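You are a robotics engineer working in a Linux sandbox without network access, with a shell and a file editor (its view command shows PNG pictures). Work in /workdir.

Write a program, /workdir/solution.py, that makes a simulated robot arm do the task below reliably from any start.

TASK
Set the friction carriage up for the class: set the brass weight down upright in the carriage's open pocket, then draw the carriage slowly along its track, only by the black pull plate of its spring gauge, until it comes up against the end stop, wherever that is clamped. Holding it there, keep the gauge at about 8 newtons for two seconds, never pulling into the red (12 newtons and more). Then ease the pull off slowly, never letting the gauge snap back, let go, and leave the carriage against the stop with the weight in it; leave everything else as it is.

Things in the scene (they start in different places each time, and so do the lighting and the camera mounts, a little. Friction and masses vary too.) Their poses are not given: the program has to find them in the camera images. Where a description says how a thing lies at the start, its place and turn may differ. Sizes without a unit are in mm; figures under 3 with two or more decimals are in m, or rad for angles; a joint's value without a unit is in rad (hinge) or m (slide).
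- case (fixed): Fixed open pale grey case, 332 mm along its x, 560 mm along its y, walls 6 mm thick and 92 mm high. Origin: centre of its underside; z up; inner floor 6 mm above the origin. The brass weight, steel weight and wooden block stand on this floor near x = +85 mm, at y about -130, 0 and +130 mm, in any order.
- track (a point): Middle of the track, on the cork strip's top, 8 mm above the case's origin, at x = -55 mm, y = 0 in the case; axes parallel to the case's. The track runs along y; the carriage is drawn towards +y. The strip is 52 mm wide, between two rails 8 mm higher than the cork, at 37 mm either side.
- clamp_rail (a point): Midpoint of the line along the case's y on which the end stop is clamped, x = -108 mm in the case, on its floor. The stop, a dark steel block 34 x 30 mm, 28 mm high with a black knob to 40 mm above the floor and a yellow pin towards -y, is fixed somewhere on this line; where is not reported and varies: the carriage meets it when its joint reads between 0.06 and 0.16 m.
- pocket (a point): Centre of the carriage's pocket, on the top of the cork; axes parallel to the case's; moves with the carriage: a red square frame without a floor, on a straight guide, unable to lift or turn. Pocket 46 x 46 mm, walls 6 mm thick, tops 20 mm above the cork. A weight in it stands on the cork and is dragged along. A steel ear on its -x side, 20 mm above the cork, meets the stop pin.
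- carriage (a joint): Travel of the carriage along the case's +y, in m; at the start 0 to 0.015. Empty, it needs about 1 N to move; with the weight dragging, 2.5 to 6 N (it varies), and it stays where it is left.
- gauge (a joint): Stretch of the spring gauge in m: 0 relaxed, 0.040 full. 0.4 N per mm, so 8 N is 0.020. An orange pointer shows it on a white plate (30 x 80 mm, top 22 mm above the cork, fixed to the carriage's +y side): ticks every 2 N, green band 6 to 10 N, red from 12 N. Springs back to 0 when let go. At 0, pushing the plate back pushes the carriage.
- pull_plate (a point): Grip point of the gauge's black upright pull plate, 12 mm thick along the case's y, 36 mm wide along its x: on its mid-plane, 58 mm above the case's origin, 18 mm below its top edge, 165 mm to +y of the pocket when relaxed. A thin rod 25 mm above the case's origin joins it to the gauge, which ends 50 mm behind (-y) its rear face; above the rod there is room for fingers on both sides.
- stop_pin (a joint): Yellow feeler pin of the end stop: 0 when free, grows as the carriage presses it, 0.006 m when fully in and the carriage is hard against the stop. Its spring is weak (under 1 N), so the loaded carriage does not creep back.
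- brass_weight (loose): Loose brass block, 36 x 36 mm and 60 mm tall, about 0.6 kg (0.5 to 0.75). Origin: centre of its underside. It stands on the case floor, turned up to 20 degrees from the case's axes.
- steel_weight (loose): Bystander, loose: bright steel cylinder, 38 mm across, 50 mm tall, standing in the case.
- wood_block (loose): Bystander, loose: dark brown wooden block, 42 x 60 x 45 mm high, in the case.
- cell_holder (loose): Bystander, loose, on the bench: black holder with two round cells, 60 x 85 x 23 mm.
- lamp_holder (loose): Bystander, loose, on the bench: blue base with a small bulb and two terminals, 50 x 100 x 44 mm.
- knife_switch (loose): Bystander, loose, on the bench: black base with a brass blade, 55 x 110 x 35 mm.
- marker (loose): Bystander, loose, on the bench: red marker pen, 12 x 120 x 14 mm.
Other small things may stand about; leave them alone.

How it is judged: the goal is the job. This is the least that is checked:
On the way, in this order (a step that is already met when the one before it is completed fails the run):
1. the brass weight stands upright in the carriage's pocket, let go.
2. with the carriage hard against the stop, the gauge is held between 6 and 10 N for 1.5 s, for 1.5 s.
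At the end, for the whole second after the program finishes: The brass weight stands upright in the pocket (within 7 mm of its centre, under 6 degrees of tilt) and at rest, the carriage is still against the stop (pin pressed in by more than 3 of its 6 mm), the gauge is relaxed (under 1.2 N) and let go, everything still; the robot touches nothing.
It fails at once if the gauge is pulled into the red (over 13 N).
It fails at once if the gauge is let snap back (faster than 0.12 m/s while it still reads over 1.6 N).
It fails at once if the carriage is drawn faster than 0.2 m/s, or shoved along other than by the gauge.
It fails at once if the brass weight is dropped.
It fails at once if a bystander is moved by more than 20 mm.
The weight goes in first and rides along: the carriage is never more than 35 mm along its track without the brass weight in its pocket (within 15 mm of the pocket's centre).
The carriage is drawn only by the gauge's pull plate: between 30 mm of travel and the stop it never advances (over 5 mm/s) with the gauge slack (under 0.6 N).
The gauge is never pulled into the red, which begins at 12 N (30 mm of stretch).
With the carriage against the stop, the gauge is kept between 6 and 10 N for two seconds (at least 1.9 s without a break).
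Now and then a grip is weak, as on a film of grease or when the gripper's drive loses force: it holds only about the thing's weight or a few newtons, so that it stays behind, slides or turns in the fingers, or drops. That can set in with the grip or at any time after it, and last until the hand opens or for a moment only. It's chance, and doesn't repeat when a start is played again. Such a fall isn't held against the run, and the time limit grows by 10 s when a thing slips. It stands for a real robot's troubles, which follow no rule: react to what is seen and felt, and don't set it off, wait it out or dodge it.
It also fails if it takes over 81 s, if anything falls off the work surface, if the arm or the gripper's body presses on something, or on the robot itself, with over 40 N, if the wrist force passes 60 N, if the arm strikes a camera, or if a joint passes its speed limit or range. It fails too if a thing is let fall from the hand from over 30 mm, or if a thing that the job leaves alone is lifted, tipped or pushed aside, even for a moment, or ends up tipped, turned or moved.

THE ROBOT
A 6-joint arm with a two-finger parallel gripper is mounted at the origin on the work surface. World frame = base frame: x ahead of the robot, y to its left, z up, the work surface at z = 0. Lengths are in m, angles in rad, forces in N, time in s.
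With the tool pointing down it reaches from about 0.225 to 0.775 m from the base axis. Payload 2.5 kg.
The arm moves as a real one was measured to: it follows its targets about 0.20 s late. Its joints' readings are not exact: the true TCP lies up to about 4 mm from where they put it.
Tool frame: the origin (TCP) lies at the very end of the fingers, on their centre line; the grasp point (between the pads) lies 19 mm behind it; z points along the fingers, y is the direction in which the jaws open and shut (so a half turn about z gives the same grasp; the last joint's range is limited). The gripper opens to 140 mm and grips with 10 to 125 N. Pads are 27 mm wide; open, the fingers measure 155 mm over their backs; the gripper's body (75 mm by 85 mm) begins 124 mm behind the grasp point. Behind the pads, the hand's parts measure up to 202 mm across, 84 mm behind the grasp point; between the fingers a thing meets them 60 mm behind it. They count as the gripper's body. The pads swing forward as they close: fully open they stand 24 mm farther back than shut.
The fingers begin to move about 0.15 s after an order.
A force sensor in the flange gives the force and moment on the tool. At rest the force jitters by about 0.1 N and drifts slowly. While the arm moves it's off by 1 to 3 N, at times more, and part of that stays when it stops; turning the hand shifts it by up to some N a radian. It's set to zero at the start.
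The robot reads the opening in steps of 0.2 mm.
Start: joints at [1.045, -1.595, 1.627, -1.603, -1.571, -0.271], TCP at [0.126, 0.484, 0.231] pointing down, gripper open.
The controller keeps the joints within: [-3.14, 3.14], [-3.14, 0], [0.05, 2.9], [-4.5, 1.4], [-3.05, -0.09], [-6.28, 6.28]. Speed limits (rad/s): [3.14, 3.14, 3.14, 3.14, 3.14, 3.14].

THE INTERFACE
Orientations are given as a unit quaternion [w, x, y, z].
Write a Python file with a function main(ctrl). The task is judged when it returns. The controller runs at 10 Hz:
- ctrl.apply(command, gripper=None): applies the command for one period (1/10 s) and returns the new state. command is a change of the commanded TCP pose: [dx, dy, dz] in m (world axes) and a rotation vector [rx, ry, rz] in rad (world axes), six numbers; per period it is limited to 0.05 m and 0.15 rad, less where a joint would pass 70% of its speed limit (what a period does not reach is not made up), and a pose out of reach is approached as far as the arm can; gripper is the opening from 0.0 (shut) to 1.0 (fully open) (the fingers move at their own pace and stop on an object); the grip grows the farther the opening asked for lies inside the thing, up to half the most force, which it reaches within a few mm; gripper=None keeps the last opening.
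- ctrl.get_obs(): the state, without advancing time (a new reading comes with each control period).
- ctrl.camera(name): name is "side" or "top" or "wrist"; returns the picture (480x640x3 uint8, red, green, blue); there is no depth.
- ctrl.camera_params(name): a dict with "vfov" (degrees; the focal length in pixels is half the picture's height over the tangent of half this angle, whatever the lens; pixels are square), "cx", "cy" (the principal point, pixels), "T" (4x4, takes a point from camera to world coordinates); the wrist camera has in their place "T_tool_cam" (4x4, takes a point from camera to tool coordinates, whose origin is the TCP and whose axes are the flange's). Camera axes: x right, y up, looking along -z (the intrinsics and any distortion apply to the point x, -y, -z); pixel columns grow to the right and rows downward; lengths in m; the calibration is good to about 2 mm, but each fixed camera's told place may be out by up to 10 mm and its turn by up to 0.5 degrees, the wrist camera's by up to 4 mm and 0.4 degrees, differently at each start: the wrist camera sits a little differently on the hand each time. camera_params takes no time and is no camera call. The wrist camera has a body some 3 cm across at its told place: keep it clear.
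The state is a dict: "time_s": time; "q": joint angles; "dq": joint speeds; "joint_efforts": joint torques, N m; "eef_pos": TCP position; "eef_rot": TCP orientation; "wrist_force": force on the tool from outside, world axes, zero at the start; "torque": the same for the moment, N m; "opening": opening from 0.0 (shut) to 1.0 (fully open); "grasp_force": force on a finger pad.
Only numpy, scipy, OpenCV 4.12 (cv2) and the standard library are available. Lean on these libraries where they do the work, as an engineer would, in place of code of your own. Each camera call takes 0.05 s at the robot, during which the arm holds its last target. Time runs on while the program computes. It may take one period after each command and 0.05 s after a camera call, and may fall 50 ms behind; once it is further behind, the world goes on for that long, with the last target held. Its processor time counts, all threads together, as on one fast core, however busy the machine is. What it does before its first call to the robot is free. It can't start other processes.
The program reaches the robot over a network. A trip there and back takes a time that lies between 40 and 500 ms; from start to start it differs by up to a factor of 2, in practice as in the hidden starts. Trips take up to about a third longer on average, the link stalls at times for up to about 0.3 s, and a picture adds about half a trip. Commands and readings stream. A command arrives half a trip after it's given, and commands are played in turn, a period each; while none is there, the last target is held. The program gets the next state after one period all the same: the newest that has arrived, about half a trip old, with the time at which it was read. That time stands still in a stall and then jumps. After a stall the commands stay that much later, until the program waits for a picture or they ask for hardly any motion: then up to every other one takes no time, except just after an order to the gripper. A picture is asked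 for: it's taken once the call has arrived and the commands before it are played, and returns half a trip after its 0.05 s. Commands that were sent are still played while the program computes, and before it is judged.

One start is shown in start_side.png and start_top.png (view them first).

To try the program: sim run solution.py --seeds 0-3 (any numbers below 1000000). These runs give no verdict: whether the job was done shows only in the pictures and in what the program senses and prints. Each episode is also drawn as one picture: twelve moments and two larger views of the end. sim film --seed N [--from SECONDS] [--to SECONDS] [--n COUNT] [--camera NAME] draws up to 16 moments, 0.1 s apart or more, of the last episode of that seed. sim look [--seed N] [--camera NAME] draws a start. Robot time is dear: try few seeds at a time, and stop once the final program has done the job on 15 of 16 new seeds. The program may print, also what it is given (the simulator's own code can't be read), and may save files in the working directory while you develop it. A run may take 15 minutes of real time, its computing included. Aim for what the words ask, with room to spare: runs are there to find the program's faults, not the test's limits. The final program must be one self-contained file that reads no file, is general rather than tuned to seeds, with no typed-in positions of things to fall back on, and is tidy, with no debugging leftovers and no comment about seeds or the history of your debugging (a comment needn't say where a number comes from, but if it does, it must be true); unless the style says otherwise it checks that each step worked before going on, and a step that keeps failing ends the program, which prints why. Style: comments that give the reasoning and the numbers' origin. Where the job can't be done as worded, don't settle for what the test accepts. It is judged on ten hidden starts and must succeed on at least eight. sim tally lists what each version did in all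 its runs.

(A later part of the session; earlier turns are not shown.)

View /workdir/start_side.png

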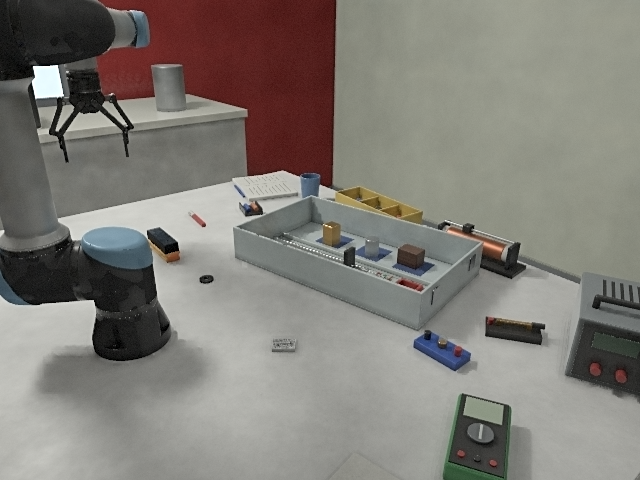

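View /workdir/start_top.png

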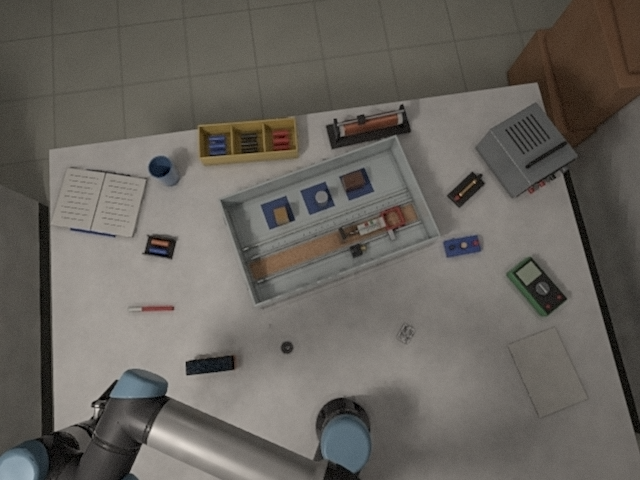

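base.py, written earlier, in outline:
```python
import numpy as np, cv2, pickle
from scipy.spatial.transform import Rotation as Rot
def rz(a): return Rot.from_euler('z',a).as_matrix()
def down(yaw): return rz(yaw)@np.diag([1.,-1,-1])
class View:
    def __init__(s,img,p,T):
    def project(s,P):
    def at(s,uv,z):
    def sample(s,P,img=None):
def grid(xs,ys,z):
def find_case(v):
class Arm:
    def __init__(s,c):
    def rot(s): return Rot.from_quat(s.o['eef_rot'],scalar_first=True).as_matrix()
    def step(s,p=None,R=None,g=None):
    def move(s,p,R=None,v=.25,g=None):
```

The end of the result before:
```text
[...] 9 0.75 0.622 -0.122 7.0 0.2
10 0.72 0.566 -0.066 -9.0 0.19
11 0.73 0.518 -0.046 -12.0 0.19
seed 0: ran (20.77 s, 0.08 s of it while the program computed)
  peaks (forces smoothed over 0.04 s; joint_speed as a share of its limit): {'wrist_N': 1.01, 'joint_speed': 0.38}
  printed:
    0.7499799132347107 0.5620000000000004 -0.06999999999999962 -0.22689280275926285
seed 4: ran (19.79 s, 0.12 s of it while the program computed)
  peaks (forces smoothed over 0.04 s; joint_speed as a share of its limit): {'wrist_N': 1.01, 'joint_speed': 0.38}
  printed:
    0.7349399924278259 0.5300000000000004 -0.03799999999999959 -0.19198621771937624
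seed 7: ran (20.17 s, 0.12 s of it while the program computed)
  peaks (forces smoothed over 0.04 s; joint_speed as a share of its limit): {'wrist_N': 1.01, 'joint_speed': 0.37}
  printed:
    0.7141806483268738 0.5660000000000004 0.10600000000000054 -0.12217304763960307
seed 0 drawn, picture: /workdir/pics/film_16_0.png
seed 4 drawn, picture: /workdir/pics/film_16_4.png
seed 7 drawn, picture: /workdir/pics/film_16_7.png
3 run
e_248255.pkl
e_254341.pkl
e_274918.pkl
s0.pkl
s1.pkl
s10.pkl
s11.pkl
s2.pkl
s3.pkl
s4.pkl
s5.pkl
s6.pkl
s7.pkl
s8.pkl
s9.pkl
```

```bash
cd /workdir; mv d/e_274918.pkl d/e0.pkl; mv d/e_254341.pkl d/e4.pkl; mv d/e_248255.pkl d/e7.pkl
cat > t3.py <<'E'
from base import *
np.set_printoptions(precision=4,suppress=True)
rows=[]
for s in (0,4,7):
    d=pickle.load(open(f'd/e{s}.pkl','rb'))
    rows.append(np.vstack([x[1][...,::-1] for x in d['shots'][3:7]]))
    for n,im,o,p,_ in d['shots']: print(n,o['time_s'],(o['eef_pos']-p)*1e3,o['opening'],o['wrist_force'],o['q'])
cv2.imwrite('m.png',np.hstack(rows))
S=d['shots']
cv2.imwrite('z.png',np.vstack([np.hstack([S[1][1],S[2][1],S[7][1]]),np.hstack([S[1][4],S[2][4],S[6][4]])])[...,::-1])
for p,R,o in d['log'][:110]: print(round(o['time_s'],2),p,(o['eef_pos']-p)*1e3,round(o['opening'],3),o['wrist_force'].round(2),round(o['grasp_force'],1))
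E
python3 t3.py
```

View /workdir/m.png

View /workdir/z.png

```text
open 1.0333 [-0.0316  0.0311  0.04  ] 1.0006857142857142 [0.0645 0.0527 0.0732] [ 1.0447 -1.5945  1.6272 -1.6035 -1.5708 -0.2713]
g.4 3.0333 [-0.0102  0.045   0.0123] 0.39942142857142854 [ 0.1115 -0.1073 -0.3103] [ 1.0447 -1.5945  1.6272 -1.6035 -1.5708 -0.2713]
g0 4.6333 [0.0226 0.0423 0.0476] 0.0 [0.1268 0.2296 0.0126] [ 1.0447 -1.5945  1.6271 -1.6035 -1.5708 -0.2713]
survey 10.1333 [ 0.0081  0.0342 -0.0026] 0.9992642857142858 [-10.7303  -7.6733   0.1555] [-0.3515 -1.3105  1.3101 -1.5703 -1.5708 -3.2661]
mid 11.8333 [-0.0009  0.027   0.0691] 0.45059285714285713 [-10.7099  -7.2661   0.1403] [-0.3446 -1.1937  1.4364 -1.8135 -1.5708 -3.2593]
pocket 14.2333 [0.0206 0.0343 0.0376] 0.8002642857142858 [-10.5904  -7.1382   0.32  ] [-0.7212 -1.5003  1.7929 -1.8633 -1.5708 -3.6358]
plate 16.2333 [-0.0209 -0.0152  0.009 ] 0.29992142857142856 [-10.7994  -7.2335  -0.0012] [-0.4179 -1.516   1.8635 -1.9182 -1.5708 -3.3325]
mid90 19.225 [-0.0268  0.0163 -0.0056] 0.45059285714285713 [-0.3045 -0.029   0.0802] [-0.3447 -1.1877  1.4545 -1.8375 -1.5708 -1.6886]
open 0.9833 [0.0249 0.0116 0.027 ] 1.0006857142857142 [0.1145 0.0919 0.078 ] [ 1.0447 -1.5945  1.6272 -1.6035 -1.5708 -0.2712]
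g.4 2.8833 [0.0086 0.0065 0.0209] 0.39942142857142854 [-0.2367  0.1813  0.0606] [ 1.0447 -1.5945  1.6272 -1.6035 -1.5708 -0.2713]
g0 4.5 [-0.003  -0.0101 -0.0419] 0.0 [ 0.0771  0.1182 -0.0914] [ 1.0447 -1.5944  1.6272 -1.6035 -1.5708 -0.2713]
survey 9.6 [0.0067 0.0266 0.0301] 0.9992642857142858 [ 6.321  -0.6326 -0.0062] [-0.3146 -1.3971  1.4167 -1.5904 -1.5708 -3.2642]
mid 11.2083 [-0.0064  0.0179  0.0463] 0.45059285714285713 [ 6.495  -0.6288  0.1834] [-0.3075 -1.2757  1.5487 -1.8438 -1.5708 -3.257 ]
pocket 13.5083 [ 0.0215  0.0326 -0.0143] 0.8002642857142858 [ 7.024  -0.5398  0.1077] [-0.712  -1.5878  1.8831 -1.866  -1.5708 -3.6616]
plate 15.4083 [ 0.0189 -0.0222  0.0277] 0.29992142857142856 [ 6.5777 -1.3238  0.0299] [-0.3858 -1.6017  1.9503 -1.9193 -1.5708 -3.3354]
mid90 18.3083 [ 0.0083 -0.0051  0.0297] 0.45059285714285713 [ 0.3196 -0.1348  0.0351] [-0.3075 -1.2691  1.5666 -1.8684 -1.5708 -1.6864]
open 1.075 [-0.0225 -0.0173 -0.0118] 1.0006857142857142 [-0.2227 -0.0894 -0.176 ] [ 1.0447 -1.5945  1.6272 -1.6035 -1.5708 -0.2713]
g.4 3.0583 [-0.0237 -0.0112 -0.0258] 0.39942142857142854 [-0.0784 -0.159   0.0731] [ 1.0447 -1.5945  1.6272 -1.6035 -1.5708 -0.2713]
g0 4.65 [-0.0352 -0.0261  0.0077] 0.0 [-0.0434 -0.0886 -0.0386] [ 1.0447 -1.5945  1.6272 -1.6035 -1.5708 -0.2713]
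survey 9.4333 [-0.0252  0.0131  0.0102] 0.9992642857142858 [-5.0945  1.3602 -0.2982] [-0.0556 -1.2917  1.2858 -1.565  -1.5708 -3.0751]
mid 11.125 [-0.0359 -0.0271  0.0125] 0.45059285714285713 [-4.4669  1.2958  0.2782] [-0.0593 -1.1786  1.4151 -1.8073 -1.5708 -3.0787]
pocket 13.5917 [0.0107 0.0122 0.013 ] 0.8002642857142858 [-4.299   1.1574 -0.0422] [-0.4087 -1.57    1.8654 -1.8663 -1.5708 -3.4281]
plate 15.65 [-0.0357 -0.0109 -0.0145] 0.29992142857142856 [-4.6144  0.776   0.1496] [-0.0816 -1.4979  1.8441 -1.917  -1.5708 -3.101 ]
mid90 18.625 [-0.0342 -0.0195 -0.0148] 0.45059285714285713 [-0.4223  0.1768 -0.0514] [-0.0593 -1.1727  1.4331 -1.8312 -1.5708 -1.508 ]
0.37 [0.126  0.4839 0.2312] [ 0.0102 -0.0252 -0.0002] 1.001 [-0.11 -0.03  0.08] 0.0
0.47 [0.126  0.4839 0.2312] [-0.0028 -0.0262 -0.0292] 1.001 [ 0.13 -0.05 -0.04] 0.0
0.57 [0.126  0.4839 0.2312] [-0.0218 -0.0391 -0.0214] 1.001 [-0.08 -0.01  0.38] 0.0
0.67 [0.126  0.4839 0.2312] [-0.0193 -0.0267  0.0021] 1.001 [-0.24  0.02 -0.08] 0.0
0.78 [0.126  0.4839 0.2312] [-0.001  -0.0182  0.0046] 1.001 [ 0.05  0.13 -0.02] 0.0
0.87 [0.126  0.4839 0.2312] [-0.0074 -0.0143  0.0116] 1.001 [-0.15 -0.08 -0.04] 0.0
1.36 [0.126  0.4839 0.2312] [-0.0215 -0.0173 -0.0177] 1.001 [-0.09  0.02 -0.17] 0.0
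1.46 [0.126  0.4839 0.2312] [-0.0336 -0.0266 -0.026 ] 1.001 [0.09 0.19 0.15] 0.0
1.56 [0.126  0.4839 0.2312] [-0.0106 -0.0019  0.036 ] 0.93 [ 0.09  0.24 -0.37] 0.0
1.66 [0.126  0.4839 0.2312] [-0.0021 -0.0167  0.0127] 0.751 [ 0.15 -0.01 -0.21] 0.0
1.76 [0.126  0.4839 0.2312] [-0.0075 -0.0113  0.0128] 0.573 [ 0.05 -0.07 -0.08] 0.0
1.86 [0.126  0.4839 0.2312] [ 0.0014 -0.014   0.0254] 0.408 [-0.1  -0.    0.03] 0.0
1.96 [0.126  0.4839 0.2312] [-0.0225 -0.0174  0.0136] 0.399 [ 0.06  0.2  -0.05] 0.0
2.06 [0.126  0.4839 0.2312] [-0.0094 -0.0161  0.0196] 0.399 [-0.03  0.22 -0.15] 0.0
2.16 [0.126  0.4839 0.2312] [-0.0123 -0.0261 -0.0153] 0.399 [ 0.24  0.1  -0.15] 0.0
2.26 [0.126  0.4839 0.2312] [-0.0137 -0.0088  0.    ] 0.399 [ 0.16  0.16 -0.3 ] 0.0
2.36 [0.126  0.4839 0.2312] [-0.0089 -0.0152 -0.0084] 0.399 [-0.17 -0.01  0.06] 0.0
2.46 [0.126  0.4839 0.2312] [-0.0203 -0.0202  0.0022] 0.399 [-0.06  0.05  0.04] 0.0
2.57 [0.126  0.4839 0.2312] [-0.0214 -0.0171  0.0171] 0.399 [ 0.03 -0.16 -0.01] 0.0
2.66 [0.126  0.4839 0.2312] [ 0.0004 -0.0108  0.0149] 0.399 [0.07 0.13 0.16] 0.0
2.76 [0.126  0.4839 0.2312] [ 0.0083 -0.0006  0.0141] 0.399 [-0.08  0.01 -0.07] 0.0
2.86 [0.126  0.4839 0.2312] [-0.0315 -0.0197 -0.0142] 0.399 [0.04 0.12 0.08] 0.0
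3.35 [0.126  0.4839 0.2312] [-0.0154 -0.0348 -0.0003] 0.399 [-0.06  0.06 -0.19] 0.0
3.45 [0.126  0.4839 0.2312] [-0.0255 -0.0226 -0.0108] 0.399 [ 0.17 -0.04  0.01] 0.0
3.55 [0.126  0.4839 0.2312] [-0.0188 -0.0209 -0.0108] 0.33 [-0.08 -0.07 -0.12] 0.0
3.65 [0.126  0.4839 0.2312] [-0.0299 -0.0169 -0.0072] 0.151 [0.03 0.12 0.13] 0.0
3.75 [0.126  0.4839 0.2312] [-0.0334 -0.0181 -0.0178] 0.003 [-0.23  0.06 -0.09] 0.0
3.85 [0.126  0.4839 0.2312] [-0.0067 -0.0181 -0.0268] 0.0 [-0.05  0.02 -0.04] 0.0
3.95 [0.126  0.4839 0.2312] [-0.0085 -0.0277 -0.0304] 0.0 [-0.15  0.19 -0.14] 0.0
4.05 [0.126  0.4839 0.2312] [-0.0275 -0.0096  0.0195] 0.0 [-0.06 -0.06 -0.02] 0.0
4.15 [0.126  0.4839 0.2312] [-0.0024 -0.0272 -0.0095] 0.0 [-0.1   0.31 -0.1 ] 0.0
4.25 [0.126  0.4839 0.2312] [ 0.0239 -0.0115  0.0141] 0.0 [-0.12  0.02 -0.15] 0.0
4.36 [0.126  0.4839 0.2312] [ 0.0038 -0.0197  0.0136] 0.0 [-0.04  0.09  0.05] 0.0
4.46 [0.126  0.4839 0.2312] [ 0.0074 -0.0152  0.0348] 0.0 [ 0.02  0.03 -0.21] 0.0
4.94 [0.127  0.4831 0.2312] [-1.0181  0.7778  0.0163] 0.0 [-0.22  0.2   0.02] 0.0
5.04 [0.13   0.4808 0.2312] [-3.8587  2.9941  0.0061] 0.0 [-0.03  0.22 -0.08] 0.0
5.14 [0.1347 0.4771 0.2312] [-8.0965  6.2916 -0.0021] 0.071 [-0.26  0.29  0.13] 0.0
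5.24 [0.1412 0.472  0.2312] [-12.8094  10.0013   0.0164] 0.249 [-0.45  0.35 -0.17] 0.0
5.34 [0.1492 0.4657 0.2311] [-17.5326  13.7604   0.0466] 0.428 [-0.23 -0.27 -0.2 ] 0.0
5.44 [0.1588 0.4582 0.2311] [-22.0588  17.3491   0.0443] 0.606 [-0.41  0.52  0.15] 0.0
5.54 [0.1698 0.4496 0.2311] [-26.3731  20.7047   0.0036] 0.785 [-0.79  0.68  0.11] 0.0
5.64 [0.182  0.44   0.2311] [-30.3233  23.9287   0.0827] 0.964 [-0.23  0.46 -0.06] 0.0
5.75 [0.1954 0.4295 0.231 ] [-33.0924  26.2004   0.1296] 0.999 [-0.89  0.68  0.29] 0.0
5.84 [0.2099 0.4181 0.231 ] [-37.3766  29.6309   0.1267] 0.999 [-1.22  0.19  0.56] 0.0
5.95 [0.2254 0.406  0.231 ] [-39.3094  31.2551   0.1195] 0.999 [-1.67  0.51 -0.39] 0.0
6.04 [0.2417 0.3932 0.2309] [-43.2008  34.352    0.1528] 0.999 [-0.56  1.3  -0.13] 0.0
6.14 [0.2587 0.3798 0.2309] [-45.6514  36.3908   0.1466] 0.999 [-1.86  0.92 -0.14] 0.0
6.24 [0.2764 0.3659 0.2308] [-47.7616  38.1849   0.1769] 0.999 [-1.55  1.69  0.28] 0.0
6.34 [0.2947 0.3516 0.2308] [-49.6124  39.7499   0.1584] 0.999 [-1.45  1.64  0.32] 0.0
6.44 [0.3133 0.337  0.2307] [-51.2272  41.0363   0.134 ] 0.999 [-0.94  1.8   0.14] 0.0
6.54 [0.3323 0.3221 0.2307] [-52.4857  42.1131   0.1513] 0.999 [-1.42  1.82 -0.54] 0.0
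6.64 [0.3515 0.307  0.2306] [-53.4424  42.9347   0.1624] 0.999 [-0.39  1.39  0.93] 0.0
6.74 [0.3708 0.2919 0.2306] [-54.0866  43.4851   0.1843] 0.999 [-2.76  0.57  0.16] 0.0
6.84 [0.3901 0.2768 0.2306] [-54.4757  43.8294   0.1743] 0.999 [-1.81  1.09 -0.28] 0.0
6.95 [0.4093 0.2617 0.2305] [-52.9598  42.6761   0.1733] 0.999 [-2.74  1.87  0.12] 0.0
7.04 [0.4283 0.2468 0.2305] [-54.3205  43.7357   0.2103] 0.999 [-2.91  2.16  0.65] 0.0
7.14 [0.447  0.2322 0.2304] [-53.7764  43.3122   0.2351] 0.999 [-2.78  1.51  0.23] 0.0
7.24 [0.4652 0.2179 0.2304] [-52.947   42.6178   0.2264] 0.999 [-2.67  1.79  0.54] 0.0
7.35 [0.4829 0.204  0.2303] [-50.2376  40.4847   0.2659] 0.999 [-1.98  2.58 -0.28] 0.0
7.44 [0.5    0.1906 0.2303] [-50.3317  40.4672   0.2635] 0.999 [-3.34  1.64 -0.58] 0.0
7.54 [0.5163 0.1778 0.2302] [-48.583   39.0261   0.2916] 0.999 [-3.85  1.72  0.43] 0.0
7.64 [0.5318 0.1657 0.2302] [-46.5324  37.334    0.3009] 0.999 [-2.58  2.02 -0.51] 0.0
7.74 [0.5462 0.1543 0.2302] [-44.1822  35.4187   0.263 ] 0.999 [-2.99  1.79 -0.81] 0.0
7.85 [0.5597 0.1438 0.2301] [-40.1672  32.2107   0.2998] 0.999 [-3.17  1.94 -0.3 ] 0.0
7.94 [0.5719 0.1342 0.2301] [-38.5038  30.8149   0.2698] 0.999 [-3.69  1.64  0.1 ] 0.0
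8.04 [0.5829 0.1256 0.2301] [-35.1863  28.1072   0.2789] 0.999 [-3.79  1.34  0.22] 0.0
8.14 [0.5924 0.1181 0.2301] [-31.5977  25.2427   0.2741] 0.999 [-4.26  1.75  0.18] 0.0
8.25 [0.6005 0.1118 0.23  ] [-26.7545  21.3196   0.1782] 0.999 [-4.35  0.85 -0.13] 0.0
8.34 [0.607  0.1067 0.23  ] [-23.4899  18.6953   0.134 ] 0.999 [-3.7   1.21 -0.56] 0.0
8.44 [0.6117 0.103  0.23  ] [-18.9776  15.0576   0.0926] 0.999 [-4.16  1.77  0.1 ] 0.0
8.55 [0.6146 0.1007 0.23  ] [-13.6007  10.744    0.0525] 0.999 [-4.37  1.32  0.24] 0.0
8.64 [0.6156 0.0999 0.23  ] [-9.0333  7.115   0.0193] 0.999 [-4.26  1.32 -0.21] 0.0
8.75 [0.6156 0.0999 0.23  ] [-4.3566  3.4202 -0.0085] 0.999 [-4.49  0.92 -0.01] 0.0
8.84 [0.6156 0.0999 0.23  ] [-2.0178  1.5461 -0.061 ] 0.999 [-4.54  0.98 -0.17] 0.0
8.95 [0.6156 0.0999 0.23  ] [-0.7093  0.4859 -0.0473] 0.999 [-4.66  1.04  0.05] 0.0
9.04 [0.6156 0.0999 0.23  ] [-0.2863  0.1575 -0.0302] 0.999 [-4.81  1.42  0.3 ] 0.0
9.14 [0.6156 0.0999 0.23  ] [-0.133   0.0589 -0.0388] 0.999 [-4.55  1.47 -0.02] 0.0
9.24 [0.6156 0.0999 0.23  ] [-0.0504  0.0145  0.0152] 0.999 [-4.78  1.32  0.2 ] 0.0
9.73 [0.6176 0.0997 0.2239] [-1.8944  0.2097  6.1131] 0.999 [-4.8   1.62 -0.11] 0.0
9.82 [0.6225 0.0991 0.2082] [-6.7516  0.8123 21.5316] 0.999 [-4.95  1.34  0.55] 0.0
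9.93 [0.6293 0.0982 0.1867] [-12.3954   1.5699  39.862 ] 0.93 [-4.81  0.73  0.74] 0.0
10.03 [0.6367 0.0973 0.1633] [-16.5826   2.0652  54.0616] 0.751 [-4.98  1.73  0.84] 0.0
10.12 [0.6435 0.0965 0.1418] [-18.2582   2.295   59.7905] 0.573 [-4.47  1.69  0.6 ] 0.0
10.22 [0.6484 0.0959 0.1261] [-16.8564   2.1129  55.5218] 0.451 [-4.74  2.12 -0.23] 0.0
10.32 [0.6504 0.0956 0.12  ] [-12.2493   1.5218  40.5671] 0.451 [-4.89  1.11 -0.54] 0.0
10.43 [0.6504 0.0956 0.12  ] [-6.7411  0.8392 22.0954] 0.451 [-4.2   1.11 -0.48] 0.0
10.53 [0.6504 0.0956 0.12  ] [-3.1337  0.3534  9.6418] 0.451 [-4.41  0.37 -0.47] 0.0
10.62 [0.6504 0.0956 0.12  ] [-1.304   0.1383  3.6652] 0.451 [-4.57  1.02  0.05] 0.0
10.72 [0.6504 0.0956 0.12  ] [-0.5478  0.011   1.2638] 0.451 [-4.91  0.96  0.25] 0.0
10.82 [0.6504 0.0956 0.12  ] [-0.1851 -0.0177  0.487 ] 0.451 [-4.6   1.03  0.33] 0.0
10.93 [0.6504 0.0956 0.12  ] [-0.1153  0.0024  0.1096] 0.451 [-4.7   1.28  0.2 ] 0.0
11.37 [0.648  0.0933 0.1201] [ 2.3425  2.292  -0.1652] 0.451 [-4.66  1.05  0.27] 0.0
11.37 [0.6415 0.0867 0.1206] [ 8.9096  8.8878 -0.5733] 0.451 [-4.66  1.05  0.27] 0.0
11.37 [0.6314 0.0766 0.1212] [18.9947 19.017  -1.2001] 0.451 [-4.66  1.05  0.27] 0.0
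11.72 [0.6185 0.0636 0.122 ] [30.0461 30.1808 -1.8985] 0.699 [-4.38  0.6   0.66] 0.0
11.82 [0.6035 0.0485 0.1229] [43.679  43.9097 -2.764 ] 0.799 [-4.14  1.49 -0.04] 0.0
11.93 [0.587  0.032  0.1239] [55.123  55.3031 -3.4466] 0.8 [-3.48  1.47  0.03] 0.0
12.02 [0.5699 0.0148 0.125 ] [64.7913 64.8942 -4.0288] 0.8 [-4.17  1.85 -0.18] 0.0
12.12 [ 0.5528 -0.0024  0.1261] [69.9415 69.7346 -4.2198] 0.8 [-3.86  1.63  0.49] 0.0
12.22 [ 0.5364 -0.0188  0.1271] [72.759  72.2833 -4.256 ] 0.8 [-3.82  1.63  0.23] 0.0
12.32 [ 0.5214 -0.0339  0.128 ] [73.7806 73.0911 -4.2124] 0.8 [-4.06  1.38 -0.17] 0.0
12.42 [ 0.5085 -0.0469  0.1288] [70.36   69.4836 -3.89  ] 0.8 [-3.93  1.11 -0.07] 0.0
12.52 [ 0.4984 -0.057   0.1294] [63.7622 62.7719 -3.4465] 0.8 [-4.71  0.89 -0.22] 0.0
12.62 [ 0.4918 -0.0636  0.1299] [52.5846 51.5339 -2.7569] 0.8 [-4.11  2.1   0.14] 0.0
12.72 [ 0.4895 -0.066   0.13  ] [40.8599 39.8881 -2.0871] 0.8 [-4.91  1.38  0.1 ] 0.0
12.82 [ 0.4895 -0.066   0.13  ] [26.1522 25.3215 -1.2664] 0.8 [-4.8   1.3   0.26] 0.0
12.92 [ 0.4895 -0.066   0.13  ] [15.9626 15.3357 -0.7079] 0.8 [-5.36  1.32  0.31] 0.0
13.02 [ 0.4895 -0.066   0.13  ] [ 7.8893  7.4395 -0.2975] 0.8 [-4.38  0.79  0.06] 0.0
13.12 [ 0.4895 -0.066   0.13  ] [ 3.2953  2.9979 -0.0561] 0.8 [-5.17  0.8   0.29] 0.0
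13.22 [ 0.4895 -0.066   0.13  ] [ 1.159   1.0573 -0.0077] 0.8 [-4.78  0.94 -0.14] 0.0
```

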